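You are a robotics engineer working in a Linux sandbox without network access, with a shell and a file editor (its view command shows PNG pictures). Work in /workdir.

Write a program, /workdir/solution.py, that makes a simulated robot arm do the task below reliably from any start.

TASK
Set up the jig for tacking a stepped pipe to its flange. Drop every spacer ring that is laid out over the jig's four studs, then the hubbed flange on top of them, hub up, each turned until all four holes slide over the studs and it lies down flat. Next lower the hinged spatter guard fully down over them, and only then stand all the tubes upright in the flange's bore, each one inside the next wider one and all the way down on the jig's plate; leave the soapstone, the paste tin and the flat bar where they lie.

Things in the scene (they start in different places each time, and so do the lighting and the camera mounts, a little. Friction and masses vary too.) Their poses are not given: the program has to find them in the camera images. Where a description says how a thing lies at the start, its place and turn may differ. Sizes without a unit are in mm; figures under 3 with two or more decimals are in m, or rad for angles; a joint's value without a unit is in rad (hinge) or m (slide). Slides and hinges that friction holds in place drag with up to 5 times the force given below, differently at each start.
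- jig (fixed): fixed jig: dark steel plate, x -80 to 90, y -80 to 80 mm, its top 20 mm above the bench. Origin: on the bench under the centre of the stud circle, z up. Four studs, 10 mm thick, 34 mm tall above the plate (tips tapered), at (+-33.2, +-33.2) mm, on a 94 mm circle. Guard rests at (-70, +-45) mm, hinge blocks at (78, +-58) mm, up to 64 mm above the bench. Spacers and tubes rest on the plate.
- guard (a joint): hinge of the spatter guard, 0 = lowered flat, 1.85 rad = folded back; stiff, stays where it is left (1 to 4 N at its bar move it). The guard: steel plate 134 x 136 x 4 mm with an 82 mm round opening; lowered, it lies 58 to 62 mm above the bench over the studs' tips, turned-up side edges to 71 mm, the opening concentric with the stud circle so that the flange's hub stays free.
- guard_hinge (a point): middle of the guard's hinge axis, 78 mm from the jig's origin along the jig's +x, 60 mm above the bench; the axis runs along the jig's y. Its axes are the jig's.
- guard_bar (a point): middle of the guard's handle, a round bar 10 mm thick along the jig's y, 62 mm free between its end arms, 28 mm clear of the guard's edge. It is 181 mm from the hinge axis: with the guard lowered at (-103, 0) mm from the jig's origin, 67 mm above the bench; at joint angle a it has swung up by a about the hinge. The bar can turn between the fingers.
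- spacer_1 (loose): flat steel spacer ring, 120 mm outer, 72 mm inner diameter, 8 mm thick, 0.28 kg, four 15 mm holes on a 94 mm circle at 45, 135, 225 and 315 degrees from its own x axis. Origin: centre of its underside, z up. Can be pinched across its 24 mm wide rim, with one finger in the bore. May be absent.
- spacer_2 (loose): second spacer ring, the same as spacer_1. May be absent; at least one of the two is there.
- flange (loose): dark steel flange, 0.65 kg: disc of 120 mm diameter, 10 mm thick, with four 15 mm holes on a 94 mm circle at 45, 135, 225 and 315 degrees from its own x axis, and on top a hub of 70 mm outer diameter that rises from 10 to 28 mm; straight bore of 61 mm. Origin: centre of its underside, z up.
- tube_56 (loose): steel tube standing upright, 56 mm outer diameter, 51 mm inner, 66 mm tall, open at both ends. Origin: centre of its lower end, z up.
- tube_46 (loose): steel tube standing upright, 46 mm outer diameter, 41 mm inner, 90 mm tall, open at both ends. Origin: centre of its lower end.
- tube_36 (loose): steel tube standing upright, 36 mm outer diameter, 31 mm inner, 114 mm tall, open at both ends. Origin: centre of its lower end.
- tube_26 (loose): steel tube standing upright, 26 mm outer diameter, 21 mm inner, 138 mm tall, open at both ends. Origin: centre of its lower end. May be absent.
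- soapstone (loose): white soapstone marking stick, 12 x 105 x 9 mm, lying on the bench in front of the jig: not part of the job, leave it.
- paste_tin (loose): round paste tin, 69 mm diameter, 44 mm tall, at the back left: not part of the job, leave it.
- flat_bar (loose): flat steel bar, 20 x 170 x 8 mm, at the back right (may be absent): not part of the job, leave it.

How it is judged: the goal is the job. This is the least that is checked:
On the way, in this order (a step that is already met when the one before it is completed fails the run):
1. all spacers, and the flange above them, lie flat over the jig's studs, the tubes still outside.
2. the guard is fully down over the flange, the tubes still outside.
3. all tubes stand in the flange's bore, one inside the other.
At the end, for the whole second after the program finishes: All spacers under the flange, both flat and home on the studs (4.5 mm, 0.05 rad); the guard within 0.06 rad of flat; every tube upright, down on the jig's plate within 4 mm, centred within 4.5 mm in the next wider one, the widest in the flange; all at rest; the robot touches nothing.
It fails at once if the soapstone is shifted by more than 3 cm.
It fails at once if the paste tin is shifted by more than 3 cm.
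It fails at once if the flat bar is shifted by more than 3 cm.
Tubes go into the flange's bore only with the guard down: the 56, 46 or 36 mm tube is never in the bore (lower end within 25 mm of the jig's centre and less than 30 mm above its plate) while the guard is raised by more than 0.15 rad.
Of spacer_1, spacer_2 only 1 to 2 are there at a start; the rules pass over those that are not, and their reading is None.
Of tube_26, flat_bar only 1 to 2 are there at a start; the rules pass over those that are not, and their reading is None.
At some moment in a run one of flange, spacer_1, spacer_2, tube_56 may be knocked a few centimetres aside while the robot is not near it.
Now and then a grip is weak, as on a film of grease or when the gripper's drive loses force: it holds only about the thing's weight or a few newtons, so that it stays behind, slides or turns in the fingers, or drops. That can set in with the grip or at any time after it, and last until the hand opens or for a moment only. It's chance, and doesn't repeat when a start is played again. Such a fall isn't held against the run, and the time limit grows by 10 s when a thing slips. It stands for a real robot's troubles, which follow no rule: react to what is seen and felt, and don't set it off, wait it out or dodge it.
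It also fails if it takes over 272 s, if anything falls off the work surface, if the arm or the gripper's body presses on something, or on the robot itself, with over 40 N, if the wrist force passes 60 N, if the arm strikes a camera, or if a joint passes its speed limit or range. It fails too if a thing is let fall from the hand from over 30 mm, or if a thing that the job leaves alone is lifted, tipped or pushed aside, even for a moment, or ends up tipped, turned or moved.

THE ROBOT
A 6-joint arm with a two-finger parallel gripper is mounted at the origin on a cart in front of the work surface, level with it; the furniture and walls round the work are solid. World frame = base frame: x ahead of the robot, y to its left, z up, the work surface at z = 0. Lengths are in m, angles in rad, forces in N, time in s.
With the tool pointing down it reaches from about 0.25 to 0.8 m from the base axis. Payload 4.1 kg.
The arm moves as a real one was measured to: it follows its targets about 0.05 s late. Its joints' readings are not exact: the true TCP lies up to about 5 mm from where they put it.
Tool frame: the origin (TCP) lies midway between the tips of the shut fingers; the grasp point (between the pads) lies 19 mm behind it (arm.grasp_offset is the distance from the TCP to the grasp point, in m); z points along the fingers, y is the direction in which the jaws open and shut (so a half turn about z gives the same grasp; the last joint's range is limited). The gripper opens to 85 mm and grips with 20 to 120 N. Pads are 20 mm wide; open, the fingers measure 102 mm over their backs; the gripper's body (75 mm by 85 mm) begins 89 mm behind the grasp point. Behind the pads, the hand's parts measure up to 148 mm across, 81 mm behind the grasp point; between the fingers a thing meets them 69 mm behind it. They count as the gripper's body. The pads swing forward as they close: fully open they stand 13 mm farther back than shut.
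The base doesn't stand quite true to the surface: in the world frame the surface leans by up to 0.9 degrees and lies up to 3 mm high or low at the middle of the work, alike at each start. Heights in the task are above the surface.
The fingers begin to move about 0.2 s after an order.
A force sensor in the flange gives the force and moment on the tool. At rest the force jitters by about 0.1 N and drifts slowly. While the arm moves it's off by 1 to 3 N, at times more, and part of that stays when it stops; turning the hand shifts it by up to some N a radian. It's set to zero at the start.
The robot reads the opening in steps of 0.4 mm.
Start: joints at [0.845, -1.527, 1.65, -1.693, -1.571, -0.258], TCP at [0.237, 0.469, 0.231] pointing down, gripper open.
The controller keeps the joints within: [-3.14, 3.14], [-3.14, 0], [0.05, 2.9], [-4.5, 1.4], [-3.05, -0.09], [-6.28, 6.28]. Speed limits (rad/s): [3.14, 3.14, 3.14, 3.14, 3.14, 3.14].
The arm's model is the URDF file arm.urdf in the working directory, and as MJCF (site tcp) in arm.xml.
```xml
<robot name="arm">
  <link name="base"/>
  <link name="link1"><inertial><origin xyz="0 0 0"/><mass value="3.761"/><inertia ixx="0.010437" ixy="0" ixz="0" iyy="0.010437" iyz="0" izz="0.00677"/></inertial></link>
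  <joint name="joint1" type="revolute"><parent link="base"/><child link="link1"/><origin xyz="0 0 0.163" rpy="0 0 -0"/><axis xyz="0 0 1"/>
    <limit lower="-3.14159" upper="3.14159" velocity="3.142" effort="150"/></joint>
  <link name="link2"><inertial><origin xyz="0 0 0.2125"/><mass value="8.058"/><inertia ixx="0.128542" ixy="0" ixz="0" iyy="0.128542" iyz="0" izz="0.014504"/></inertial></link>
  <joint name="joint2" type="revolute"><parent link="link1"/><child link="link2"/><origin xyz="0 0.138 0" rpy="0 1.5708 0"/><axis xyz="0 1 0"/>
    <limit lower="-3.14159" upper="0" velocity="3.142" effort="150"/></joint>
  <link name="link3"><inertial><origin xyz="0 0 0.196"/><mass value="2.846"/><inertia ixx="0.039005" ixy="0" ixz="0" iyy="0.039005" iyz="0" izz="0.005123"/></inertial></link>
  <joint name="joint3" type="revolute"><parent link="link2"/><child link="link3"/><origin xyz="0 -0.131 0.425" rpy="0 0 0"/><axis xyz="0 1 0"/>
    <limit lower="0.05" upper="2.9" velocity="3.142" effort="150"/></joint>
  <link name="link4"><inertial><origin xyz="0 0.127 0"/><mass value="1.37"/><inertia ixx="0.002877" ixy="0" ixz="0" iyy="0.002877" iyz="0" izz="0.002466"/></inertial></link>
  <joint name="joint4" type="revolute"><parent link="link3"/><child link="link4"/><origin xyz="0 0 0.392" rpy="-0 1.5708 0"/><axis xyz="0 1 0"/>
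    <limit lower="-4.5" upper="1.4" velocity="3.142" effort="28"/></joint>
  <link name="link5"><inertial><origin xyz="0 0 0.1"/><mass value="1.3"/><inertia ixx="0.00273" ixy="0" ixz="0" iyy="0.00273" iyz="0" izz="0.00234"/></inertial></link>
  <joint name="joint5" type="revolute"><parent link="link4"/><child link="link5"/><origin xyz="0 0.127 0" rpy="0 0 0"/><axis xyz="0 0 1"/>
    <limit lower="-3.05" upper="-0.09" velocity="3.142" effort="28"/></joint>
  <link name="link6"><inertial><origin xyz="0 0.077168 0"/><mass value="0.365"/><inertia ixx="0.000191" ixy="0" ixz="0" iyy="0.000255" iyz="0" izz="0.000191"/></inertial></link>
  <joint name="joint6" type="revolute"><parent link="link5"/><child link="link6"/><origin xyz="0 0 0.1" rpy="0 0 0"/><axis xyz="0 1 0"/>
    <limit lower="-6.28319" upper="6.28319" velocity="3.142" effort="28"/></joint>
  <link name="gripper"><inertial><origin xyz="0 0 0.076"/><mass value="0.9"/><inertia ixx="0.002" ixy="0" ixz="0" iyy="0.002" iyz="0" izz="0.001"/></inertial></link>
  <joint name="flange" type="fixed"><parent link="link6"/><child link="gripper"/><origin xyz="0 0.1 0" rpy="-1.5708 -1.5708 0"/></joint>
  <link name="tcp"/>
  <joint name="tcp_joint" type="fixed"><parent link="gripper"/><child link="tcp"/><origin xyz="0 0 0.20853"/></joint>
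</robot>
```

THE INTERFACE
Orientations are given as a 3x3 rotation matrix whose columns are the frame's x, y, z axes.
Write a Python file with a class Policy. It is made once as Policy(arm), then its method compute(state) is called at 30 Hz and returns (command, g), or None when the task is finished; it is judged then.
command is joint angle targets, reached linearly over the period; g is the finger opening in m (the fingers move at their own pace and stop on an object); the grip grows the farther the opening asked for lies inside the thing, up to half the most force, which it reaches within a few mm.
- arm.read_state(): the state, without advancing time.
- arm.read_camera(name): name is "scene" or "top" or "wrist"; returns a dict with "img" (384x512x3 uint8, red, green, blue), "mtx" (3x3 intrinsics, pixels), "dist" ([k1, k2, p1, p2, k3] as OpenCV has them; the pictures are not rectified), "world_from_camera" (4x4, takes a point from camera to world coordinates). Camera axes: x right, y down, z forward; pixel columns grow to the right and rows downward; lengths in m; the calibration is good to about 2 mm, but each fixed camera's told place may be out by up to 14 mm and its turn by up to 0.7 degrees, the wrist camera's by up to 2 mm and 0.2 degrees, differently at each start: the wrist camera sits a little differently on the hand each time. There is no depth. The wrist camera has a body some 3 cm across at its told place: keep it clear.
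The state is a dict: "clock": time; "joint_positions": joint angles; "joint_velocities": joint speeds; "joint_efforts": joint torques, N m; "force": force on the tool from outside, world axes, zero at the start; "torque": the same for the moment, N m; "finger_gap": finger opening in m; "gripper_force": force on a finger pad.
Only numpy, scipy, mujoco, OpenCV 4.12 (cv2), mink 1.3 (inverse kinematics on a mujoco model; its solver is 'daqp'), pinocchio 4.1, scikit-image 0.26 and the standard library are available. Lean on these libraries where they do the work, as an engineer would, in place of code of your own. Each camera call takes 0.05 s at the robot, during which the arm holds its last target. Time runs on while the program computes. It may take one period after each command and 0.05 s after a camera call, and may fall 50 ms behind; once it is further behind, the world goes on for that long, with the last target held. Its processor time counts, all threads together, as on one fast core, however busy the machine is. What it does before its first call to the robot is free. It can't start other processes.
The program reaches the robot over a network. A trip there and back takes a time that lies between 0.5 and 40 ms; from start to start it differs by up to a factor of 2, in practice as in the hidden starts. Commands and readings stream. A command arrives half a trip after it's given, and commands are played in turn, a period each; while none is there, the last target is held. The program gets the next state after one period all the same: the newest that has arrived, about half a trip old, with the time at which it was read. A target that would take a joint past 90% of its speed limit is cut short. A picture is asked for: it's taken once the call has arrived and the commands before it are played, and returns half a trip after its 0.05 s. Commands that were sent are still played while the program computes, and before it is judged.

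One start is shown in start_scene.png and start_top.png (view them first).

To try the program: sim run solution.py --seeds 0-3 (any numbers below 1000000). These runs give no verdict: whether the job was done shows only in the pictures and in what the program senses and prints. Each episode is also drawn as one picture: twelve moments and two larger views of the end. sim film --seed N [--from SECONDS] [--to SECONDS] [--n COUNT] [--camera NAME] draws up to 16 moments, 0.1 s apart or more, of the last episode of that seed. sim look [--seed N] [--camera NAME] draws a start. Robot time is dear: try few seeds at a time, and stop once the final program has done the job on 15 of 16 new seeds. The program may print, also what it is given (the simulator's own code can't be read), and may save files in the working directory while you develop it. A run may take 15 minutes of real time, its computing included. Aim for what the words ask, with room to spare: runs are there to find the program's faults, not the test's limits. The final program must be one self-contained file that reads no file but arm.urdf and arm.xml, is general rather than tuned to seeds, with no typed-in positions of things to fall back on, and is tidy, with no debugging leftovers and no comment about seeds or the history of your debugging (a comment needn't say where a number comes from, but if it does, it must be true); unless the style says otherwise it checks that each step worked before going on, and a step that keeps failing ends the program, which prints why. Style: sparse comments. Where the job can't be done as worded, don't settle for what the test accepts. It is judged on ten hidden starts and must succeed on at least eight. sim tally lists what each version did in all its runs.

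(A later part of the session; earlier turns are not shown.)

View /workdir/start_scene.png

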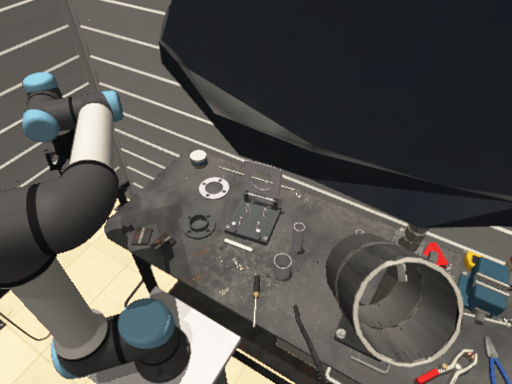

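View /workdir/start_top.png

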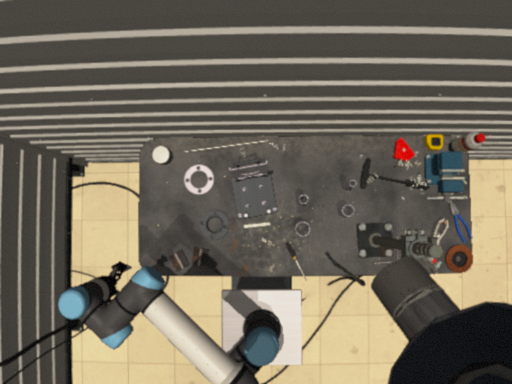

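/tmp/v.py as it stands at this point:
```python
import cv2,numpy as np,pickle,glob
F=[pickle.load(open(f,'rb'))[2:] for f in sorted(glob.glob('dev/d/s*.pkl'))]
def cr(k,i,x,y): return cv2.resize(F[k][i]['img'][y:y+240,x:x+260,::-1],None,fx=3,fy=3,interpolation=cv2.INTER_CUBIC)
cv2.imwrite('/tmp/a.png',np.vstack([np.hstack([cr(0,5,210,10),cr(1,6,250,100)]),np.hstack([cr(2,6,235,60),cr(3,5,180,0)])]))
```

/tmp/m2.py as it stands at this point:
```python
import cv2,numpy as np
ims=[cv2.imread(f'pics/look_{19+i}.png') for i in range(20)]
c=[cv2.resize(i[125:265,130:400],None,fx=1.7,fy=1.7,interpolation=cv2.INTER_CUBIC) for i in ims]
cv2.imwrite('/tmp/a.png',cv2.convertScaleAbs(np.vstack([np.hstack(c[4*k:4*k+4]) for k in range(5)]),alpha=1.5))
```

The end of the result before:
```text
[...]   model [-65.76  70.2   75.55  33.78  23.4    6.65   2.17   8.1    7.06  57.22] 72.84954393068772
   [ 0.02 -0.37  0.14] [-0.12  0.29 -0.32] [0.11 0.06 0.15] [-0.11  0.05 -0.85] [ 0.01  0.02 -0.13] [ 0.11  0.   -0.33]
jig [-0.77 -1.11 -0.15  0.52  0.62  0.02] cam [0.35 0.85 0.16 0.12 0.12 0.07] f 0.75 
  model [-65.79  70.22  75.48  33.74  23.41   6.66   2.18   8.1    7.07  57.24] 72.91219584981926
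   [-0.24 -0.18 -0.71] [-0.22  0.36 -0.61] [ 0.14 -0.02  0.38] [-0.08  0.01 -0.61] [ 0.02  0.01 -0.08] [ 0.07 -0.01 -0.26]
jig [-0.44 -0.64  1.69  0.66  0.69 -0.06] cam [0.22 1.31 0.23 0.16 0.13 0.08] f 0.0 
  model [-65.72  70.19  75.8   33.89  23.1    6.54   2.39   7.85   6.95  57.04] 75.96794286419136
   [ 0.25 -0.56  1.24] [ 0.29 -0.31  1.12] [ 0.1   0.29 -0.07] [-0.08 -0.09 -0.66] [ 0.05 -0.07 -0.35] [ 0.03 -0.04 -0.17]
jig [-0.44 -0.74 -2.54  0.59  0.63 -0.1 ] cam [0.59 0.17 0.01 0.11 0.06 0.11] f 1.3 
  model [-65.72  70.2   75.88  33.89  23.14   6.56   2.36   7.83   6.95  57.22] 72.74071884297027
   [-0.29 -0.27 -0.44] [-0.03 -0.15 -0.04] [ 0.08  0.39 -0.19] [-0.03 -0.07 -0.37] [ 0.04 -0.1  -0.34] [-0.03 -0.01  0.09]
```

```bash
cd /workdir; cat > solution.py <<'E'
"""Set up the pipe jig: spacers and flange over the studs, guard down, tubes nested in the bore.

Parts are found by fitting their circular edges to wrist camera pictures. The camera and the lean of
the bench are calibrated on the jig first; all later poses are in that bench frame.
"""
from dataclasses import dataclass

import cv2
import mink
import mujoco
import numpy as np
from scipy.optimize import least_squares
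from scipy.spatial.transform import Rotation

cv2.setNumThreads(1)

MM = 1e-3
DT = 1 / 30
OPEN = 0.085
PLATE = 0.020
STUD_TOP = 0.054
HINGE = np.array([0.078, 0.0, 0.060])
BAR = np.array([-0.181, 0.0, 0.007])
TUBE_HEIGHTS = {56: 66, 46: 90, 36: 114, 26: 138}
TRIES = 5

# The cell: the part of the bench that is searched, and fixed furniture as cylinders (end, end, radius).
AREA = np.array([[0.27, -0.47], [0.76, 0.50]])
WALL_X = 0.785
FURNITURE = [((0.273, -0.402, 0.375), (0.117, -0.484, 0.551), 0.077), ((0.35, -0.455, 0), (0.361, -0.467, 0.51), 0.03)]
ROOM = 0.02


class Setback(Exception):
    """An attempt went wrong and may be repeated."""


class Failure(Exception):
    """The job cannot go on."""


# ---------------------------------------------------------------- geometry

def rot(axis, angle):
    return Rotation.from_euler(axis, angle).as_matrix()


def frame(p=(0, 0, 0), R=np.eye(3)):
    T = np.eye(4)
    T[:3, :3], T[:3, 3] = R, p
    return T


def apply(T, points):
    return np.asarray(points) @ T[:3, :3].T + T[:3, 3]


def shifted(T, d):
    return frame(T[:3, 3] + d, T[:3, :3])


def at_height(T, z):
    return shifted(T, (0, 0, z - T[2, 3]))


def nudge(T, x):
    """T shifted by x[:3] mm and turned about its own origin by x[3:] hundredths of a radian."""
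    return frame(T[:3, 3] + x[:3] * MM, Rotation.from_rotvec(0.01 * x[3:]).as_matrix() @ T[:3, :3])


def heading(T):
    return np.arctan2(T[1, 0] - T[0, 1], T[0, 0] + T[1, 1])


def lean(T):
    return np.arccos(np.clip(abs(T[2, 2]), 0, 1))


def apart(A, B):
    return np.linalg.norm(A[:2, 3] - B[:2, 3])


DOWN = rot("x", np.pi)


def hand(p, yaw, tilt=0.0):
    return frame(p, rot("z", yaw) @ DOWN @ rot("y", tilt))


def to_vector(T):
    """Hand pose as position, tilt (rotation vector) and a yaw that stays inside the last joint's range."""
    R = T[:3, :3] @ DOWN
    yaw = (heading(R) + 1.2) % (2 * np.pi) - 1.2
    return np.r_[T[:3, 3], Rotation.from_matrix(R @ rot("z", -yaw)).as_rotvec()[:2], yaw]


def to_pose(v):
    return frame(v[:3], Rotation.from_rotvec([v[3], v[4], 0]).as_matrix() @ rot("z", v[5]) @ DOWN)


def pad_setback(gap):
    """How far the finger tips stand behind the TCP at this opening."""
    return 0.0548 - np.sqrt(0.055 ** 2 - (gap / 2 - 0.0068) ** 2)


def hand_points(gap):
    back = pad_setback(gap)
    tiers = [(back, 0.011, gap / 2 + 0.009), (back + 0.02, 0.011, gap / 2 + 0.012), (back + 0.045, 0.014, gap / 2 + 0.026),
             (0.08, 0.02, 0.05 + gap / 4), (0.10, 0.02, 0.074), (0.11, 0.038, 0.043), (0.16, 0.038, 0.043), (0.21, 0.04, 0.043)]
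    points = [(a * x, b * y, -z) for z, x, y in tiers for a in (-1, 0, 1) for b in (-1, -0.5, 0.5, 1)]
    return np.array(points + [(0.085, y, z) for y in (-0.02, 0.015) for z in (-0.17, -0.205)])


def cylinder_distance(points, a, b, radius):
    axis = np.subtract(b, a)
    length = np.linalg.norm(axis)
    along = (points - a) @ axis / length
    side = np.linalg.norm(points - a - np.outer(along, axis / length), axis=1) - radius
    end = np.maximum(-along, along - length)
    return np.hypot(np.maximum(side, 0), np.maximum(end, 0)) + np.minimum(np.maximum(side, end), 0)


class Kinematics:
    # Capsules round the forearm and the wrist: body, two ends in its frame, radius.
    CAPSULES = [("link3", (0, 0, 0), (0, 0, 0.39), 0.04), ("link4", (0, -0.02, 0), (0, 0.12, 0), 0.042),
                ("link5", (0, 0, -0.02), (0, 0, 0.1), 0.042), ("link6", (0, -0.02, 0), (0, 0.1, 0), 0.042)]

    def __init__(self):
        self.config = mink.Configuration(mujoco.MjModel.from_xml_path("arm.xml"))
        self.task = mink.FrameTask("tcp", "site", position_cost=1.0, orientation_cost=0.3)

    def forward(self, q):
        self.config.update(q)
        return self.config.get_transform_frame_to_world("tcp", "site").as_matrix()

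    def inverse(self, T, q):
        """Joint angles near q for the pose T, or None."""
        self.config.update(q)
        self.task.set_target(mink.SE3.from_matrix(T))
        for _ in range(25):
            step = mink.solve_ik(self.config, [self.task], 1.0, "daqp", damping=1e-9)
            size = np.abs(step).max()
            self.config.integrate_inplace(step * min(1, 0.6 / (size + 1e-9)), 1.0)
            if size < 2e-3:
                return self.config.q if np.linalg.norm(self.task.compute_error(self.config)) < 1e-3 else None
        return None

    def spheres(self):
        """Centres and radii that cover the arm as last solved."""
        centres, radii = [], []
        for name, a, b, r in self.CAPSULES:
            body = self.config.data.body(name)
            centres.append(body.xpos + np.linspace(a, b, 12) @ body.xmat.reshape(3, 3).T)
            radii += [r] * 12
        return np.vstack(centres), np.array(radii)


# ---------------------------------------------------------------- vision

class Shape:
    """Points on a thing's edges, with the edges' directions and their normals out of the metal."""

    def __init__(self, circles=(), lines=(), bright=False):
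        """Circles are level: (x, y, z, radius, +1 for a rim or -1 for a hole). Lines: (end, end, normal). In mm."""
        points, tangents, normals = [], [], []
        for x, y, z, r, side in circles:
            a = np.linspace(0, 2 * np.pi, int(np.clip(4 * r, 16, 120)), endpoint=False)
            out = np.c_[np.cos(a), np.sin(a), 0 * a]
            points.append((x, y, z) + r * out)
            tangents.append(np.cross(out, (0, 0, 1)))
            normals.append(side * out)
        for a, b, normal in lines:
            d = np.subtract(b, a)
            n = int(np.linalg.norm(d) / 2.5)
            points.append(np.linspace(a, b, n))
            tangents.append(np.tile(d / np.linalg.norm(d), (n, 1)))
            normals.append(np.tile(normal, (n, 1)))
        self.points, self.tangents, self.normals = np.vstack(points) * MM, np.vstack(tangents), np.vstack(normals)
        self.bright = bright


STUDS = [(33.23 * a, 33.23 * b) for a in (1, -1) for b in (1, -1)]
BOLTS = [(-65.8, 70.2), (-65.8, -70.2), (75.7, 33.9), (75.7, -33.9)]
JIG_FLAT = [(x, y, 20.3, 7.9, 1) for x, y in STUDS] + [(x, y, 23.1, r, s) for x, y in BOLTS for r, s in ((6.55, 1), (2.25, -1))]
JIG_ROUGH = Shape(JIG_FLAT[:4] + JIG_FLAT[4::2], bright=True)
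JIG = Shape(JIG_FLAT + [(-70, y, 57.3, 7, 1) for y in (45, -45)], bright=True)
TIN = Shape([(0, 0, 44, 34.5, 1)], bright=True)


def guard_frame(jig, angle):
    return jig @ frame(HINGE, rot("y", angle))


def guard_shape(eye):
    """The guard in its own frame, as seen from the point eye in that frame."""
    z = 2 * np.sign(eye[2])
    sight = (eye - BAR) * (1, 0, 1)
    across = np.cross(sight, (0, 1, 0)) / np.linalg.norm(sight)
    lines = [((-148, -66, h), (-148, 66, h), (-1, 0, 0)) for h in (-2, 2)]
    lines += [((-148, y, z), (-14, y, z), (0, np.sign(y), 0)) for y in (-68, 68)]
    lines += [(BAR / MM + 5 * n + (0, -36, 0), BAR / MM + 5 * n + (0, 36, 0), n) for n in (across, -across)] * 2
    return Shape([(-78, 0, z, 41, -1)], lines)


@dataclass(eq=False)
class Part:
    name: str
    kind: str
    outline: Shape
    shape: Shape
    radius: float
    height: float
    pinch: float
    pose: np.ndarray = None

    def cylinder(self):
        return self.pose[:3, 3], apply(self.pose, (0, 0, self.height)), self.radius

    def hull(self):
        a = np.linspace(0, 2 * np.pi, 16, endpoint=False)
        return np.vstack([np.c_[self.radius * np.cos(a), self.radius * np.sin(a), z + 0 * a] for z in np.linspace(0, self.height, 4)])


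def make_spacer():
    rims = [(0, 0, 8, 60, 1), (0, 0, 8, 36, -1)]
    holes = [(x, y, 8, 7.5, -1) for x, y in STUDS]
    return Part("spacer", "spacer", Shape(rims, bright=True), Shape(rims + holes, bright=True), 0.06, 0.008, 0.024)


def make_flange():
    rims = [(0, 0, 10, 60, 1), (0, 0, 28, 35, 1), (0, 0, 28, 30.5, -1)]
    holes = [(x, y, 10, 7.5, -1) for x, y in STUDS]
    return Part("flange", "flange", Shape(rims), Shape(rims + holes), 0.06, 0.028, 0.07)


def make_tube(d):
    h = TUBE_HEIGHTS[d]
    rim = Shape([(0, 0, h, d / 2, 1), (0, 0, h, d / 2 - 2.5, -1)], bright=True)
    return Part(f"tube_{d}", "tube", rim, rim, d / 2 * MM, h * MM, d * MM)


class View:
    """An undistorted wrist camera picture; `clear` is 1 where the hand does not hide the scene."""

    def __init__(self, shot, gap):
        self.told_K, self.told_T = np.array(shot["mtx"], float), np.array(shot["world_from_camera"], float)
        maps = cv2.initUndistortRectifyMap(self.told_K, np.array(shot["dist"], float), None, self.told_K,
                                           shot["img"].shape[1::-1], cv2.CV_32FC1)
        grey = cv2.remap(shot["img"].astype(np.float32).mean(axis=2), *maps, cv2.INTER_CUBIC, borderMode=cv2.BORDER_REPLICATE)
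        self.grey = cv2.GaussianBlur(np.maximum(grey, 0), (0, 0), 0.6)
        self.clear = np.zeros_like(self.grey)
        self.clear[3:340, 3:-3] = 1
        tip, top = 1000 * gap, 199 + 1800 * pad_setback(gap)
        for side in (-1, 1):
            finger = [(tip - 8, top), (tip + 14, top), (0.9 * tip + 82, top + 58), (260, 285), (260, 384),
                      (0.5 * tip, 384), (1.2 * tip - 8, 310)]
            cv2.fillPoly(self.clear, [np.int32([(270 + side * u, v) for u, v in finger])], 0)
        self.place(np.eye(4), np.eye(4), 1.0)

    def place(self, bench, mount, zoom):
        self.T = np.linalg.inv(bench) @ self.told_T @ mount
        self.K = self.told_K @ np.diag([zoom, zoom, 1])
        return self

    def project(self, points):
        c = (points - self.T[:3, 3]) @ self.T[:3, :3] @ self.K.T
        return c[:, :2] / np.maximum(c[:, 2:], MM)

    @staticmethod
    def sample(image, uv):
        uv = np.clip(uv, -9, 999).astype(np.float32)
        return cv2.remap(image, uv[..., 0], uv[..., 1], cv2.INTER_LINEAR)

    def edges(self, shape, T, reach):
        """For each point of the shape, the best image edge within `reach` pixels across it."""
        R, P = T[:3, :3], apply(T, shape.points)
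        uv = self.project(P)
        along = self.project(P + MM * shape.tangents @ R.T) - uv
        n = along[:, ::-1] * (1, -1) / (np.linalg.norm(along, axis=1, keepdims=True) + 1e-9)
        n *= np.sign(np.sum(n * (self.project(P + MM * shape.normals @ R.T) - uv), axis=1, keepdims=True))
        s = np.arange(-reach - 1, reach + 1.01, 0.5)
        line = uv[:, None] + s[:, None] * n[:, None]
        grey, seen = self.sample(self.grey, line), self.sample(self.clear, line).min(axis=1) > 0.5
        slope = grey[:, :-2] - grey[:, 2:]
        slope = slope if shape.bright else np.abs(slope)
        mid, s = slope[:, 1:-1], s[2:-2]
        contrast = np.where((mid >= slope[:, :-2]) & (mid > slope[:, 2:]) & (mid > 0), mid, 0) / (grey[:, 2:-2] + 15)
        k = np.argmax(contrast / (contrast + 0.05) * np.exp(-0.5 * (s / reach) ** 2), axis=1)
        i = np.arange(len(k))
        a, b, c = slope[i, k], slope[i, k + 1], slope[i, k + 2]
        offset = s[k] + 0.25 * np.clip((a - c) / np.minimum(a - 2 * b + c, -1e-6), -1, 1)
        strength = seen * contrast[i, k] ** 2 / (contrast[i, k] ** 2 + 0.025 ** 2)
        # Where the wall under an edge faces the camera, its foot blurs the edge.
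        wall = np.sum(shape.normals @ R.T * (self.T[:3, 3] - P), axis=1) > 0
        return Edges(uv + offset[:, None] * n, n, offset, strength, strength * np.where(wall, 0.6, 1), seen)

    def misfit(self, points, edges):
        return np.sum((self.project(points) - edges.places) * edges.normals, axis=1) * edges.weight


@dataclass
class Edges:
    places: np.ndarray
    normals: np.ndarray
    offset: np.ndarray
    strength: np.ndarray
    weight: np.ndarray
    seen: np.ndarray


def support(shape, T, views, within=0.9):
    """The share of the shape's visible outline that lies on image edges."""
    found = [v.edges(shape, T, within + 1.1) for v in views]
    hits = sum(e.strength[np.abs(e.offset) < within].sum() for e in found)
    return hits / max(sum(e.seen.sum() for e in found), 0.4 * len(shape.points))


def fit(shape, T, views, tilt=False, reaches=(6, 4, 2.5, 2)):
    """Refine a pose; it is kept as level as T unless `tilt` is set."""
    pivot = frame((0, 0, shape.points[:, 2].mean()))
    points, start, x = shape.points - pivot[:3, 3], T @ pivot, np.zeros(6)
    free = np.array([1, 1, 1, tilt, tilt, 1])
    for reach in reaches:
        found = [v.edges(shape, nudge(start, x) @ np.linalg.inv(pivot), reach) for v in views]

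        def misfit(x):
            P = apply(nudge(start, x * free), points)
            return np.concatenate([v.misfit(P, e) for v, e in zip(views, found)] + [x * (0.02, 0.02, 0.1, 0.1, 0.1, 0.05)])

        x = least_squares(misfit, x, loss="cauchy", f_scale=reach / 4, max_nfev=6).x * free
    return nudge(start, x) @ np.linalg.inv(pivot)


def calibrate(views, jig):
    """Fit the jig's pose, the camera's seat on the hand and its focal length to several views."""
    x = np.zeros(13)
    prior = np.array([0.02] * 6 + [0.4] * 3 + [2] * 3 + [0.3])

    def unpack(x):
        mount, zoom = nudge(np.eye(4), x[6:12]), 1 + 0.01 * x[12]
        for v in views:
            v.place(np.eye(4), mount, zoom)
        return nudge(jig, x[:6]), mount, zoom

    for reach in (6, 4, 2.5, 2, 2):
        T = unpack(x)[0]
        found = [v.edges(JIG, T, reach) for v in views]

        def misfit(x):
            P = apply(unpack(x)[0], JIG.points)
            return np.concatenate([v.misfit(P, e) for v, e in zip(views, found)] + [prior * x])

        x = least_squares(misfit, x, loss="cauchy", f_scale=reach / 4, max_nfev=6).x
    return unpack(x)


def search(shape, views, box, yaws=(0.0,), base=0.0, count=1, cell=1.5 * MM):
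    """The best level poses of a shape standing at height `base` inside box, each with its match (0 to 1)."""
    pad = int(np.linalg.norm(shape.points[:, :2], axis=1).max() / cell) + 2
    size = tuple(int(n) + 2 * pad for n in (box[1] - box[0]) / cell)
    total = np.zeros((len(yaws), size[1], size[0]), np.float32)
    seen = np.zeros_like(total)
    heights = shape.points[:, 2].round(2)
    for height in np.unique(heights):
        level = heights == height
        origin = np.r_[box[0] - pad * cell, base + shape.points[level, 2].mean()]
        fields = 0
        for v in views:
            H = v.K @ v.T[:3, :3].T @ np.c_[(cell, 0, 0), (0, cell, 0), origin - v.T[:3, 3]]
            flat, clear = (cv2.warpPerspective(image, H, size, flags=cv2.INTER_LINEAR | cv2.WARP_INVERSE_MAP)
                           for image in (np.log(v.grey + 15), v.clear))
            clear = cv2.erode(clear, np.ones((3, 3)))
            gx, gy = cv2.spatialGradient(flat) if flat.dtype == np.uint8 else (cv2.Sobel(flat, -1, 1, 0), cv2.Sobel(flat, -1, 0, 1))
            gx, gy = np.array([gx, gy]) * clear / np.sqrt(gx * gx + gy * gy + 0.12 ** 2)
            fields = fields + np.array([-gx, -gy, clear] if shape.bright else [gx * gx - gy * gy, 2 * gx * gy, clear])
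        for k, yaw in enumerate(yaws):
            R = rot("z", yaw)
            i, j = ((shape.points[level] @ R.T)[:, :2] / cell).round().astype(int).T + pad
            nx, ny, _ = (shape.normals[level] @ R.T).T
            weights = (nx, ny, 1) if shape.bright else (nx * nx - ny * ny, 2 * nx * ny, 1)
            for out, field, weight in zip((total, total, seen), fields, weights):
                kernel = np.zeros((2 * pad + 1, 2 * pad + 1), np.float32)
                np.add.at(kernel, (j, i), weight)
                out[k] += cv2.filter2D(field, -1, kernel)
    score = (total / np.maximum(seen, 0.7 * len(shape.points)))[:, pad:-pad, pad:-pad]
    best = []
    for _ in range(count):
        k, j, i = np.unravel_index(score.argmax(), score.shape)
        best.append((frame(np.r_[box[0] + cell * np.array([i, j]), base], rot("z", yaws[k])), float(score[k, j, i])))
        score[:, max(j - pad, 0):j + pad, max(i - pad, 0):i + pad] = -1
    return best


def around(T, reach):
    return T[:2, 3] + np.array([[-reach], [reach]])


def face_brightness(T, views):
    """A ring's face against the bench beside it: spacers are far brighter, the flange is not."""
    a = np.linspace(0, 2 * np.pi, 60)
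    ratios = []
    for v in views:
        uv = np.array([v.project(apply(T, np.c_[r * np.cos(a), r * np.sin(a), 0.008 + 0 * a])) for r in (0.056, 0.072)])
        face, bench = v.sample(v.grey, uv) + 1
        ratios += list((face / bench)[v.sample(v.clear, uv).min(axis=0) > 0.5])
    return np.median(ratios) if ratios else 1.0


def measure(part, T, views, tilt=False):
    """Refine a rough pose, finding the turn of the holes afresh. Returns the pose and its support."""
    T = fit(part.outline, T, views)
    if part.kind != "tube":
        turns = [T @ frame(R=rot("z", a)) for a in np.radians(np.arange(-45, 45, 1.5))]
        T = max(turns, key=lambda U: support(part.shape, U, views, 1.4))
    T = fit(part.shape, T, views, tilt, (3, 2, 2))
    return T, support(part.shape, T, views)


def find(part, views, box, avoid=()):
    """The pose of the part lying on the bench inside box and away from the poses in `avoid`, or None."""
    found = []
    for T, match in search(part.outline, views, box, count=4):
        if match < 0.35 or any(apart(T, other) < part.radius for other in avoid):
            continue
        if part.kind != "tube" and (face_brightness(T, views) > 1.45) != (part.kind == "spacer"):
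            continue
        T, quality = measure(part, T, views)
        note(f"find {part.name} {T[:3, 3].round(4)} match {match:.2f} support {quality:.2f} face {face_brightness(T, views):.2f}")
        if abs(T[2, 3]) < 0.009 and quality > GOOD[part.kind]:
            found.append((match + quality, T))
    return max(found, key=lambda f: f[0])[1] if found else None


GOOD = {"spacer": 0.55, "flange": 0.35, "tube": 0.5}


def note(text):
    pass


# ---------------------------------------------------------------- the job

class Policy:
    def __init__(self, arm):
        self.arm = arm
        self.kin = Kinematics()
        self.bench, self.mount, self.zoom = np.eye(4), np.eye(4), 1.0
        self.state = self.q = self.goal = self.jig = self.tin = None
        self.gap = OPEN
        self.guard = 1.85
        self.loose, self.stack = [], []
        self.held = self.grip = None
        self.script = self.job()

    def compute(self, state):
        self.state = state
        try:
            next(self.script)
        except StopIteration:
            return None
        except Failure as why:
            print(f"Stopped: {why}")
            return None
        return self.q, self.gap

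    def say(self, text):
        print(f"{self.state['clock']:6.1f} s  {text}")

    def job(self):
        self.q = np.array(self.state["joint_positions"])
        self.goal = self.kin.forward(self.q)
        yield from self.survey()
        for part in [p for p in self.loose if p.kind != "tube"]:
            yield from self.repeat(f"{part.name} on the studs", self.install, part)
        yield from self.repeat("guard down", self.lower_guard)
        for part in list(self.loose):
            yield from self.repeat(f"{part.name} in the bore", self.install, part)

    def repeat(self, what, step, *args):
        for _ in range(TRIES):
            try:
                yield from step(*args)
                return self.say(what)
            except Setback as why:
                self.say(f"{what}? Not yet: {why}")
        raise Failure(f"'{what}' failed {TRIES} times")

    # ------------------------------------------------------------ motion

    def command(self, T):
        q = self.kin.inverse(self.bench @ T, self.q)
        if q is None:
            raise Failure(f"{T[:3, 3].round(3)} is out of reach")
        self.q, self.goal = q, T

    def actual(self):
        return np.linalg.inv(self.bench) @ self.kin.forward(np.array(self.state["joint_positions"]))

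    def wait(self, seconds):
        for _ in range(round(seconds / DT)):
            yield

    def force(self):
        return np.array(self.state["force"])

    def tare(self):
        yield from self.wait(0.17)
        readings = []
        for _ in range(3):
            yield
            readings.append(self.force())
        return np.mean(readings, axis=0)

    def check_grip(self):
        if self.held and self.state["finger_gap"] < self.held.pinch - 0.005:
            raise Setback(f"the {self.held.name} slipped out of the hand")

    def move(self, T, speed=0.5):
        """Straight move that stops at a collision or when the held part is lost."""
        a, b = to_vector(self.goal), to_vector(T)
        way, turn = np.linalg.norm((b - a)[:3]), np.abs(b - a)[3:] * (2, 2, 1)
        seconds = max(1.9 * way / speed, np.sqrt(3.5 * way), 0.95 * turn.max(), np.sqrt(0.7 * turn.max()), 0.1)
        before, trail = self.force(), [self.goal]
        for u in np.linspace(0, 1, int(seconds / DT) + 2)[1:]:
            self.command(to_pose(a + (b - a) * u ** 3 * (10 - 15 * u + 6 * u * u)))
            trail.append(self.goal)
            yield
            if np.linalg.norm(self.force()) > np.linalg.norm(before) + 22:
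                for back in trail[:-9:-1]:
                    self.command(back)
                    yield
                raise Setback("the hand ran into something")

    def obstacles(self, without=None):
        things = FURNITURE + [p.cylinder() for p in self.loose + self.stack if p is not without and p is not self.held]
        if self.tin is not None:
            things.append((self.tin[:3, 3], apply(self.tin, (0, 0, 0.044)), 0.035))
        if self.jig is not None:
            guard = guard_frame(self.jig, self.guard)
            things += [(*apply(self.jig, [(x, -0.08, 0.01), (x, 0.08, 0.01)]), 0.015) for x in np.linspace(-0.07, 0.08, 6)]
            things += [(*apply(self.jig, [(x, -0.052, 0.04), (x, 0.052, 0.04)]), 0.015) for x in (-0.065, -0.033, 0.033)]
            things += [(*apply(guard, [(x, -0.068, 0.002), (x, 0.068, 0.002)]), 0.01) for x in np.linspace(-0.181, 0, 10)]
        return things

    def clearance(self, poses, gap, things):
        """The least distance from the arm, the hand and what it holds to the things and the wall."""
        points = hand_points(gap)
        if self.held:
            points = np.vstack([points, apply(self.grip, self.held.hull())])
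        q, centres, radii = self.q, [], []
        for T in poses:
            q = self.kin.inverse(self.bench @ T, q)
            if q is None:
                return -1.0
            c, r = self.kin.spheres()
            centres += [c, apply(T, points)]
            radii += [r, np.zeros(len(points))]
        centres, radii = np.vstack(centres), np.concatenate(radii)
        return (np.min([WALL_X - centres[:, 0]] + [cylinder_distance(centres, *t) for t in things], axis=0) - radii).min()

    def travel(self, T):
        """Up, across and down to T by the lowest route that is clear."""
        things, routes = self.obstacles(), []
        low = max(self.goal[2, 3], T[2, 3])
        for z in low + np.array([0, 0.02, 0.04, 0.07, 0.1, 0.14, 0.2]):
            a, b = to_vector(at_height(self.goal, z)), to_vector(at_height(T, z))
            middle = (a + b) / 2
            for stops in ([a, b], [a, middle - (0.08, 0, 0, 0, 0, 0), b]):
                poses = [to_pose(v) for s, e in zip(stops, stops[1:]) for v in np.linspace(s, e, 16 // (len(stops) - 1))]
                routes.append((self.clearance(poses, self.state["finger_gap"], things), stops))
                if routes[-1][0] > 0.012:
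                    break
            if routes[-1][0] > 0.012:
                break
        room, stops = max(routes, key=lambda r: r[0])
        note(f"route room {room:.3f} z {stops[0][2]:.3f} stops {len(stops)}")
        for stop in [to_pose(v) for v in stops] + [T]:
            if not np.allclose(stop, self.goal, atol=2e-4):
                yield from self.move(stop)

    def lower(self, floor, slow, limit=5.0, zero=None):
        """Go down to the height `floor`, creeping near the heights in `slow`. Returns where contact came, or None."""
        zero = (yield from self.tare()) if zero is None else zero
        speed = 0.0
        while self.goal[2, 3] > floor:
            z = self.goal[2, 3]
            margin = min(max(abs(z - s) - 0.003, 0) for s in slow)
            speed = min(speed + 0.3 * DT, 0.008 + 5 * margin, 0.06)
            push = self.force() - zero
            if push[2] > limit + 40 * speed:
                touch = self.actual()[2, 3]
                self.command(at_height(self.goal, touch + 0.0002))
                yield
                return touch
            side = np.linalg.norm(push[:2])
            give = push[:2] / side * min((side - 4) * 3e-5, 3e-4) if side > 4 else (0, 0)
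            self.command(shifted(self.goal, np.r_[give, -speed * DT]))
            yield
        return None

    def fingers(self, gap):
        self.gap = gap
        yield from self.wait(0.3)
        recent = []
        while len(recent) < 4 or (np.ptp(recent[-4:]) > 0.0005 and len(recent) < 60):
            recent.append(self.state["finger_gap"])
            yield

    def look(self):
        yield from self.wait(0.17)
        return View(self.arm.read_camera("wrist"), self.state["finger_gap"]).place(self.bench, self.mount, self.zoom)

    # ------------------------------------------------------------ finding things

    def scan(self, spots):
        views = []
        for x, y in spots:
            yield from self.move(hand((x, y, 0.29), 0.0))
            views.append((yield from self.look()))
        return views

    def survey(self):
        views = yield from self.scan([(0.43, 0.31), (0.56, 0.29), (0.55, 0.05), (0.56, -0.24), (0.46, -0.22), (0.47, -0.03)])
        box = np.array([[0.38, -0.15], [0.68, 0.15]])
        jig, match = search(JIG_ROUGH, [views[2], views[5]], box, np.arange(-0.6, 0.61, 0.03))[0]
        jig = fit(JIG, jig, [views[2], views[5]])
        note(f"jig {jig[:3, 3]} {heading(jig)} match {match}")
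        if match < 0.35:
            raise Failure("the jig was not found")
        close = []
        for x, z, yaw in ((-0.05, 0.12, 0), (-0.02, 0.12, np.pi / 2), (0.01, 0.16, np.pi), (0.01, 0.08, np.pi)):
            yield from self.move(jig @ hand((x, 0, z), yaw))
            close.append((yield from self.look()))
        self.gap = 0.0
        yield
        jig, self.mount, self.zoom = calibrate(close + [views[2], views[5]], jig)
        quality = support(JIG, jig, close)
        note(f"cal {jig[:3, 3]} {jig[:3, 2]} mount {self.mount[:3, 3] / MM} zoom {self.zoom} support {quality}")
        if quality < 0.5:
            raise Failure("the jig could not be measured")
        tilt = jig[:3, :3] @ rot("z", -heading(jig))
        self.bench = frame(jig[:3, 3] - tilt @ (jig[:3, 3] * (1, 1, 0)), tilt)
        self.jig, self.goal = np.linalg.inv(self.bench) @ jig, np.linalg.inv(self.bench) @ self.goal
        yield from self.touch_plate()
        self.list_parts([v.place(self.bench, self.mount, self.zoom) for v in views])

    def touch_plate(self):
        """Pictures cannot tell how far along the hand the camera sits; touching the plate does."""
        yield from self.move(self.jig @ hand((0, 0, PLATE + 0.012), np.pi))
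        touch = yield from self.lower(PLATE - 0.008, [PLATE + 0.003, PLATE - 0.003])
        if touch is None:
            raise Failure("the jig's plate is not where it was seen")
        error = touch - PLATE
        note(f"touch {error / MM:.2f}")
        view = yield from self.look()
        self.mount = self.mount @ frame(view.T[:3, :3].T @ (0, 0, error))
        self.bench = self.bench @ frame((0, 0, error))
        self.goal = shifted(self.goal, (0, 0, -error))
        yield from self.move(at_height(self.goal, 0.10))

    def list_parts(self, views):
        for part in [make_spacer(), make_spacer(), make_flange()] + [make_tube(d) for d in TUBE_HEIGHTS]:
            part.pose = find(part, views, AREA, [p.pose for p in self.loose])
            if part.pose is not None:
                self.loose.append(part)
            elif not (part.name == "tube_26" or part.kind == "spacer" and self.loose):
                raise Failure(f"the {part.name} was not found")
        tins = [T for T, match in search(TIN, views, AREA, count=2) if match > 0.6]
        self.tin = tins[0] if tins else None
        self.say("found " + ", ".join(p.name for p in self.loose))

    def relocate(self, part):
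        self.gap = OPEN
        yield from self.travel(hand((*np.clip(part.pose[:2, 3], (0.45, -0.22), (0.56, 0.3)), 0.29), 0.0))
        views = [(yield from self.look())]
        pose = find(part, views, AREA, [p.pose for p in self.loose + self.stack if p is not part])
        if pose is None:
            raise Setback(f"the {part.name} is nowhere to be seen")
        part.pose = pose

    # ------------------------------------------------------------ spacers, flange and tubes

    def grasps(self, part):
        """Hand poses in the part's frame, in groups of falling preference, and the opening to come in with."""
        quarters = [frame(R=rot("z", k * np.pi / 2)) for k in range(4)]
        back = pad_setback(part.pinch)
        if part.kind == "spacer":
            return [[Q @ hand((0, 0.048, 0.001 - back), np.pi) for Q in quarters]], 0.038
        if part.kind == "flange":
            return [[Q @ hand((0, 0, 0.0125 - back), np.pi) for Q in quarters]], OPEN
        yaws = np.arange(16) * np.pi / 8
        return [[hand((0, 0, part.height - 0.009), yaw, t) @ frame((0, 0, 0.009 + back)) for yaw in yaws for t in {tilt, -tilt}]
                for tilt in (0, 0.17, 0.34, 0.5)], part.pinch + 0.022

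    def choose_grasp(self, part):
        groups, gap = self.grasps(part)
        things, options = self.obstacles(part), []
        now = to_vector(self.goal)[5]
        for group in groups:
            for G in group:
                T = part.pose @ G
                room = self.clearance([T, shifted(T, (0, 0, 0.05)), shifted(T, (0, 0, 0.11))], gap, things)
                turn = abs(to_vector(T)[5] - (now if part.kind == "tube" else np.pi))
                options.append((min(room, 1.5 * ROOM) - 0.003 * turn - 0.02 * lean(G), room, G))
            if max(o[1] for o in options) > ROOM:
                break
        _, room, G = max(options, key=lambda o: o[0])
        note(f"grasp room {room:.3f} tilt {lean(G):.2f} yaw {to_vector(part.pose @ G)[5]:.2f}")
        return part.pose @ G, gap

    def pick(self, part):
        for _ in range(4):
            T, self.gap = self.choose_grasp(part)
            yield from self.travel(at_height(T, max(0.085, part.height + 0.03)))
            view = yield from self.look()
            pose = find(part, [view], around(part.pose, 0.06), [p.pose for p in self.loose if p is not part])
            if pose is None:
                yield from self.relocate(part)
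                continue
            turn = (heading(pose) - heading(part.pose) + np.pi / 4) % (np.pi / 2) - np.pi / 4
            pose = frame(pose[:3, 3], rot("z", heading(part.pose) + turn * (part.kind != "tube")))
            G, moved, part.pose = np.linalg.inv(part.pose) @ T, apart(pose, part.pose), pose
            if moved < 0.008 and abs(turn) < 0.15 or part.kind == "tube" and moved < 0.008:
                break
        else:
            raise Setback(f"the {part.name} could not be measured")
        T = part.pose @ G
        yield from self.move(at_height(T, part.height + 0.012))
        if part.kind == "spacer":
            level = part.pose[2, 3] - pad_setback(self.gap)
            touch = yield from self.lower(level - 0.006, [level])
            note(f"bench touch {touch} expected {level}")
            if touch is None or touch > level + 0.004:
                yield from self.move(at_height(T, 0.085))
                raise Setback("the fingers did not come down beside the spacer")
            part.pose = shifted(part.pose, (0, 0, touch - level))
            yield from self.move(part.pose @ G)
        elif (yield from self.lower(T[2, 3], [T[2, 3] - 0.004])) is not None:
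            yield from self.move(shifted(T, (0, 0, 0.05)))
            raise Setback(f"the fingers did not come down beside the {part.name}")
        yield from self.fingers(part.pinch - 0.015)
        note(f"gap {self.state['finger_gap']} force {self.state['gripper_force']} {self.force()}")
        self.held, self.grip = part, np.linalg.inv(self.goal) @ part.pose
        self.check_grip()

    def regard_held(self):
        """Measure how the part sits in the hand."""
        part = self.held
        view = yield from self.look()
        self.check_grip()
        expected = self.goal @ self.grip
        T = fit(part.shape, fit(part.shape, expected, [view]), [view], part.kind != "tube", (2.5, 2))
        quality = support(part.shape, T, [view])
        D = np.linalg.inv(expected) @ T
        note(f"held d {(D[:3, 3] / MM).round(2)} rot {Rotation.from_matrix(D[:3, :3]).as_rotvec().round(4)} support {quality:.2f}")
        if quality < GOOD[part.kind]:
            raise Setback(f"the {part.name} has moved in the hand")
        self.grip = np.linalg.inv(self.goal) @ T

    def release(self):
        part, self.held = self.held, None
        yield from self.fingers(min(part.pinch + 0.014, OPEN))
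        yield from self.move(shifted(self.goal, (0, 0, 0.035)))

    def seat(self, part):
        """The part's final pose, and the height at which its lower face enters the studs or the bore."""
        if part.kind == "tube":
            outer = self.stack[-1]
            top = apply(outer.pose, (0, 0, outer.height))
            return frame((top[0], top[1], PLATE)), top[2]
        return self.jig @ frame((0, 0, PLATE + 0.008 * len(self.stack))), STUD_TOP

    def hand_for(self, part, seat):
        """The hand pose that puts the held part at `seat`, turned as its symmetry allows."""
        if part.kind == "tube":
            turns = heading(self.goal @ self.grip) + np.arange(-4, 5) * np.pi / 8
            things = [p.cylinder() for p in self.loose if p is not part] + FURNITURE
            poses = [seat @ frame(R=rot("z", a)) @ np.linalg.inv(self.grip) for a in turns]
            now = to_vector(self.goal)[5]
            return max(poses, key=lambda T: min(self.clearance([T], part.pinch + 0.014, things), ROOM) - 0.003 * abs(to_vector(T)[5] - now))
        poses = [seat @ frame(R=rot("z", k * np.pi / 2)) @ np.linalg.inv(self.grip) for k in range(4)]
        return min(poses, key=lambda T: abs(to_vector(T)[5] - np.pi - heading(self.jig)))

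    def place(self, part):
        seat, entry = self.seat(part)
        hover = max(entry, 0.064) + 0.014 - seat[2, 3]
        yield from self.move(shifted(self.goal, (0, 0, 0.012)))
        yield from self.regard_held()
        yield from self.travel(shifted(self.hand_for(part, seat), (0, 0, hover)))
        yield from self.regard_held()
        T = self.hand_for(part, seat)
        home, rim = T[2, 3], T[2, 3] + entry - seat[2, 3]
        offsets = [(0, 0)] + [(r * np.cos(a), r * np.sin(a)) for r, n in ((0.002, 6), (0.004, 10)) for a in np.arange(n) * 2 * np.pi / n]
        for dx, dy in offsets:
            yield from self.move(shifted(T, (dx, dy, rim - home + 0.004)))
            self.check_grip()
            touch = yield from self.lower(home - 0.006, [rim - 0.001, home])
            note(f"touch {None if touch is None else (touch - home) / MM} rim {(rim - home) / MM:.1f} at {dx, dy} drift {(self.goal[:2, 3] - T[:2, 3]) / MM}")
            if touch is None or touch < home + 0.004:
                return
            yield from self.move(at_height(self.goal, rim + 0.004))
        raise Setback(f"the {part.name} does not go in")

    def inspect(self, part):
        """Look down on the jig; if the part is home, note exactly where it stands."""
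        seat, _ = self.seat(part)
        yaw = to_vector(self.goal)[5] if part.kind == "tube" else heading(self.jig) + np.pi
        reach = 0.05 if part.kind == "tube" else 0.0
        T = hand(seat[:3, 3] + (0, 0, part.height + 0.045), yaw) @ frame((-reach, 0, 0))
        yield from self.travel(at_height(T, max(T[2, 3], 0.10)))
        view = yield from self.look()
        pose = fit(part.shape, seat, [view], False, (7, 5, 3, 2))
        pose = fit(part.shape, pose, [view], part.kind != "tube", (2, 2))
        quality = support(part.shape, pose, [view])
        note(f"inspect d {((pose[:3, 3] - seat[:3, 3]) / MM).round(2)} lean {lean(pose):.3f} support {quality:.2f}")
        if quality < GOOD[part.kind] or apart(pose, seat) > 0.004 or abs(pose[2, 3] - seat[2, 3]) > 0.004 or lean(pose) > 0.05:
            return False
        part.pose = pose
        return True

    def install(self, part):
        try:
            yield from self.pick(part)
            yield from self.place(part)
        finally:
            pass
        yield from self.release()
        self.loose.remove(part)
        if not (yield from self.inspect(part)):
            raise Failure(f"the {part.name} is not home")
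        self.stack.append(part)

    # ------------------------------------------------------------ the guard

    def measure_guard(self):
        self.gap = OPEN
        height = max(0.16, apply(guard_frame(self.jig, self.guard), BAR)[2] + 0.04)
        yield from self.travel(self.jig @ hand((0.02 if self.guard > 1 else -0.02, -0.02, height), np.pi / 2))
        view = yield from self.look()

        def match(angle):
            T = guard_frame(self.jig, angle)
            return support(guard_shape(apply(np.linalg.inv(T), view.T[:3, 3])), T, [view], 1.4)

        angles = np.arange(-0.02, 2.0, 0.01)
        scores = np.convolve([match(a) for a in angles], (0.25, 0.5, 0.25), "same")
        self.guard = angles[scores.argmax()]
        note(f"guard {self.guard:.2f} score {scores.max():.2f} other {scores[np.abs(angles - self.guard) > 0.08].max():.2f}")

    def bar_pose(self, angle):
        bar = apply(guard_frame(self.jig, angle), BAR)
        return frame(bar, self.jig[:3, :3] @ rot("y", -0.3) @ rot("z", np.pi / 2) @ DOWN) @ frame((0, 0, 0.012))

    def lower_guard(self):
        yield from self.measure_guard()
        if self.guard > 0.03:
            self.gap = 0.032
            T = self.bar_pose(self.guard)
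            yield from self.travel(T @ frame((0, 0, -0.045)))
            yield from self.move(T, 0.1)
            zero = yield from self.tare()
            yield from self.fingers(0.0)
            note(f"bar gap {self.state['finger_gap']} {self.force() - zero}")
            yield from self.swing(zero)
            yield from self.fingers(0.03)
            yield from self.move(self.goal @ frame((0, 0, -0.05)))
            yield from self.measure_guard()
        if self.guard > 0.03:
            raise Setback(f"the guard stands at {self.guard:.2f} rad")

    def swing(self, zero):
        """Draw the bar along its arc, giving way to forces across the arc, until the guard is on its rests."""
        give, rate = np.zeros(3), 0.0
        while self.guard > -0.04 and self.state["finger_gap"] > 0.005:
            R = guard_frame(self.jig, self.guard)[:3, :3]
            push = R.T @ (self.force() - zero)
            if self.guard < 0.06 and push[2] > drag + 8 or push[2] > 38:
                break
            if self.guard > 0.08:
                drag = push[2]
            give[:2] += np.clip(np.sign(push[:2]) * np.maximum(np.abs(push[:2]) - 4, 0) * 2e-5, -3e-4, 3e-4)
            rate = min(rate + 0.8 * DT, 0.5, 0.04 + 2.5 * max(self.guard - 0.03, 0))
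            self.guard -= rate * DT
            self.command(shifted(self.bar_pose(self.guard), R @ give))
            yield
        note(f"swing end {self.guard:.3f} give {give / MM} drag {drag}")
        self.command(self.actual())
        self.guard = max(self.guard, 0.0)
E
cat > dev/tail.py <<'E'

# ---- dev logging
import pickle, time
np.set_printoptions(precision=4, suppress=True, linewidth=160)
_P = Policy
_cur = [None]
def note(text):
    print(f"{_cur[0].state['clock']:6.1f}      {text}")
class _Arm:
    def __init__(s, a, p): s.a, s.p = a, p
    def read_camera(s, n):
        c = s.a.read_camera(n); p = s.p
        p.shots.append(dict(c, name=n, t=p.state['clock'], gap=p.state['finger_gap'], bench=p.bench, mount=p.mount, zoom=p.zoom, jig=p.jig, goal=p.goal, grip=p.grip, held=p.held.name if p.held else None))
        return c
class Policy(_P):
    def __init__(s, arm):
        s.shots, s.trace = [], []
        super().__init__(_Arm(arm, s)); _cur[0] = s
        s.tag = str(int(time.time() * 10) % 1000000)
    def compute(s, st):
        try:
            r = super().compute(st)
        except Exception:
            import traceback; print(traceback.format_exc()); r = None
        s.trace.append(np.r_[st['clock'], st['force'], st['torque'], st['finger_gap'], st['gripper_force'], s.goal[:3, 3], s.actual()[:3, 3], s.gap, s.held is not None])
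        if r is None or st['clock'] > 270:
            pickle.dump((s.shots, np.array(s.trace)), open(f'dev/d/r{s.tag}.pkl', 'wb')); print('TAG', s.tag); return None
        return r
E
cat > dev/go.sh <<'E'
#!/bin/bash
cd /workdir; cat solution.py dev/tail.py > dev/run.py
for s in "$@"; do echo $s; done | xargs -P 4 -I{} sh -c 'sim run dev/run.py --seeds {} > dev/log{}.txt 2>&1; t=$(grep -o "TAG [0-9]*" dev/log{}.txt | cut -d" " -f2); [ -n "$t" ] && mv dev/d/r$t.pkl dev/d/e{}.pkl; true'
E
chmod +x dev/go.sh
cat > dev/t4.py <<'E'
import sys;sys.path.insert(0,'.')
import solution as S
from solution import *
import pickle,glob,time
S.note=print
np.set_printoptions(precision=4,suppress=True,linewidth=150)
ims=[]
for f in sorted(glob.glob('dev/d/s*.pkl')):
    V=[View(c,.085) for c in pickle.load(open(f,'rb'))[2:]];print(f)
    t=time.process_time()
    jig,m=search(JIG_ROUGH,V[2:4],np.array([[0.38, -0.15], [0.68, 0.15]]),np.arange(-.6,.61,.03))[0];jig=fit(JIG,jig,V[2:4]);print(jig[:3,3],m,time.process_time()-t)
    jig,mount,zoom=calibrate(V[2:8],jig);print(jig[:3,3],mount[:3,3],zoom,support(JIG,jig,V[5:8]),time.process_time()-t)
    tilt = jig[:3, :3] @ rot("z", -heading(jig));bench = frame(jig[:3, 3] - tilt @ (jig[:3, 3] * (1, 1, 0)), tilt)
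    P=Policy(None);P.state={'clock':0};P.list_parts([v.place(bench,mount,zoom) for v in V[:5]]);print(P.tin[:3,3],time.process_time()-t)
    jig=np.linalg.inv(bench)@jig
    v=V[2];angles=np.arange(-.02,2,.01)
    sh=lambda a:guard_shape(apply(np.linalg.inv(guard_frame(jig,a)), v.T[:3, 3]))
    sc=np.array([support(sh(a),guard_frame(jig,a),[v],1.4) for a in angles]);a=angles[sc.argmax()];print('guard',a,sc.max(),sc[abs(angles-a)>.08].max(),time.process_time()-t)
    im=cv2.cvtColor(cv2.resize((v.grey*(.6+.4*v.clear)).clip(0,255).astype(np.uint8),None,fx=2,fy=2),cv2.COLOR_GRAY2BGR)
    for u in v.project(apply(guard_frame(jig,a),sh(a).points)):cv2.circle(im,(int(2*u[0]+1),int(2*u[1]+1)),1,(0,0,255),-1)
    ims.append(im)
cv2.imwrite('/tmp/a.png',np.vstack([np.hstack(ims[:2]),np.hstack(ims[2:])]))
E
OMP_NUM_THREADS=1 python dev/t4.py
```

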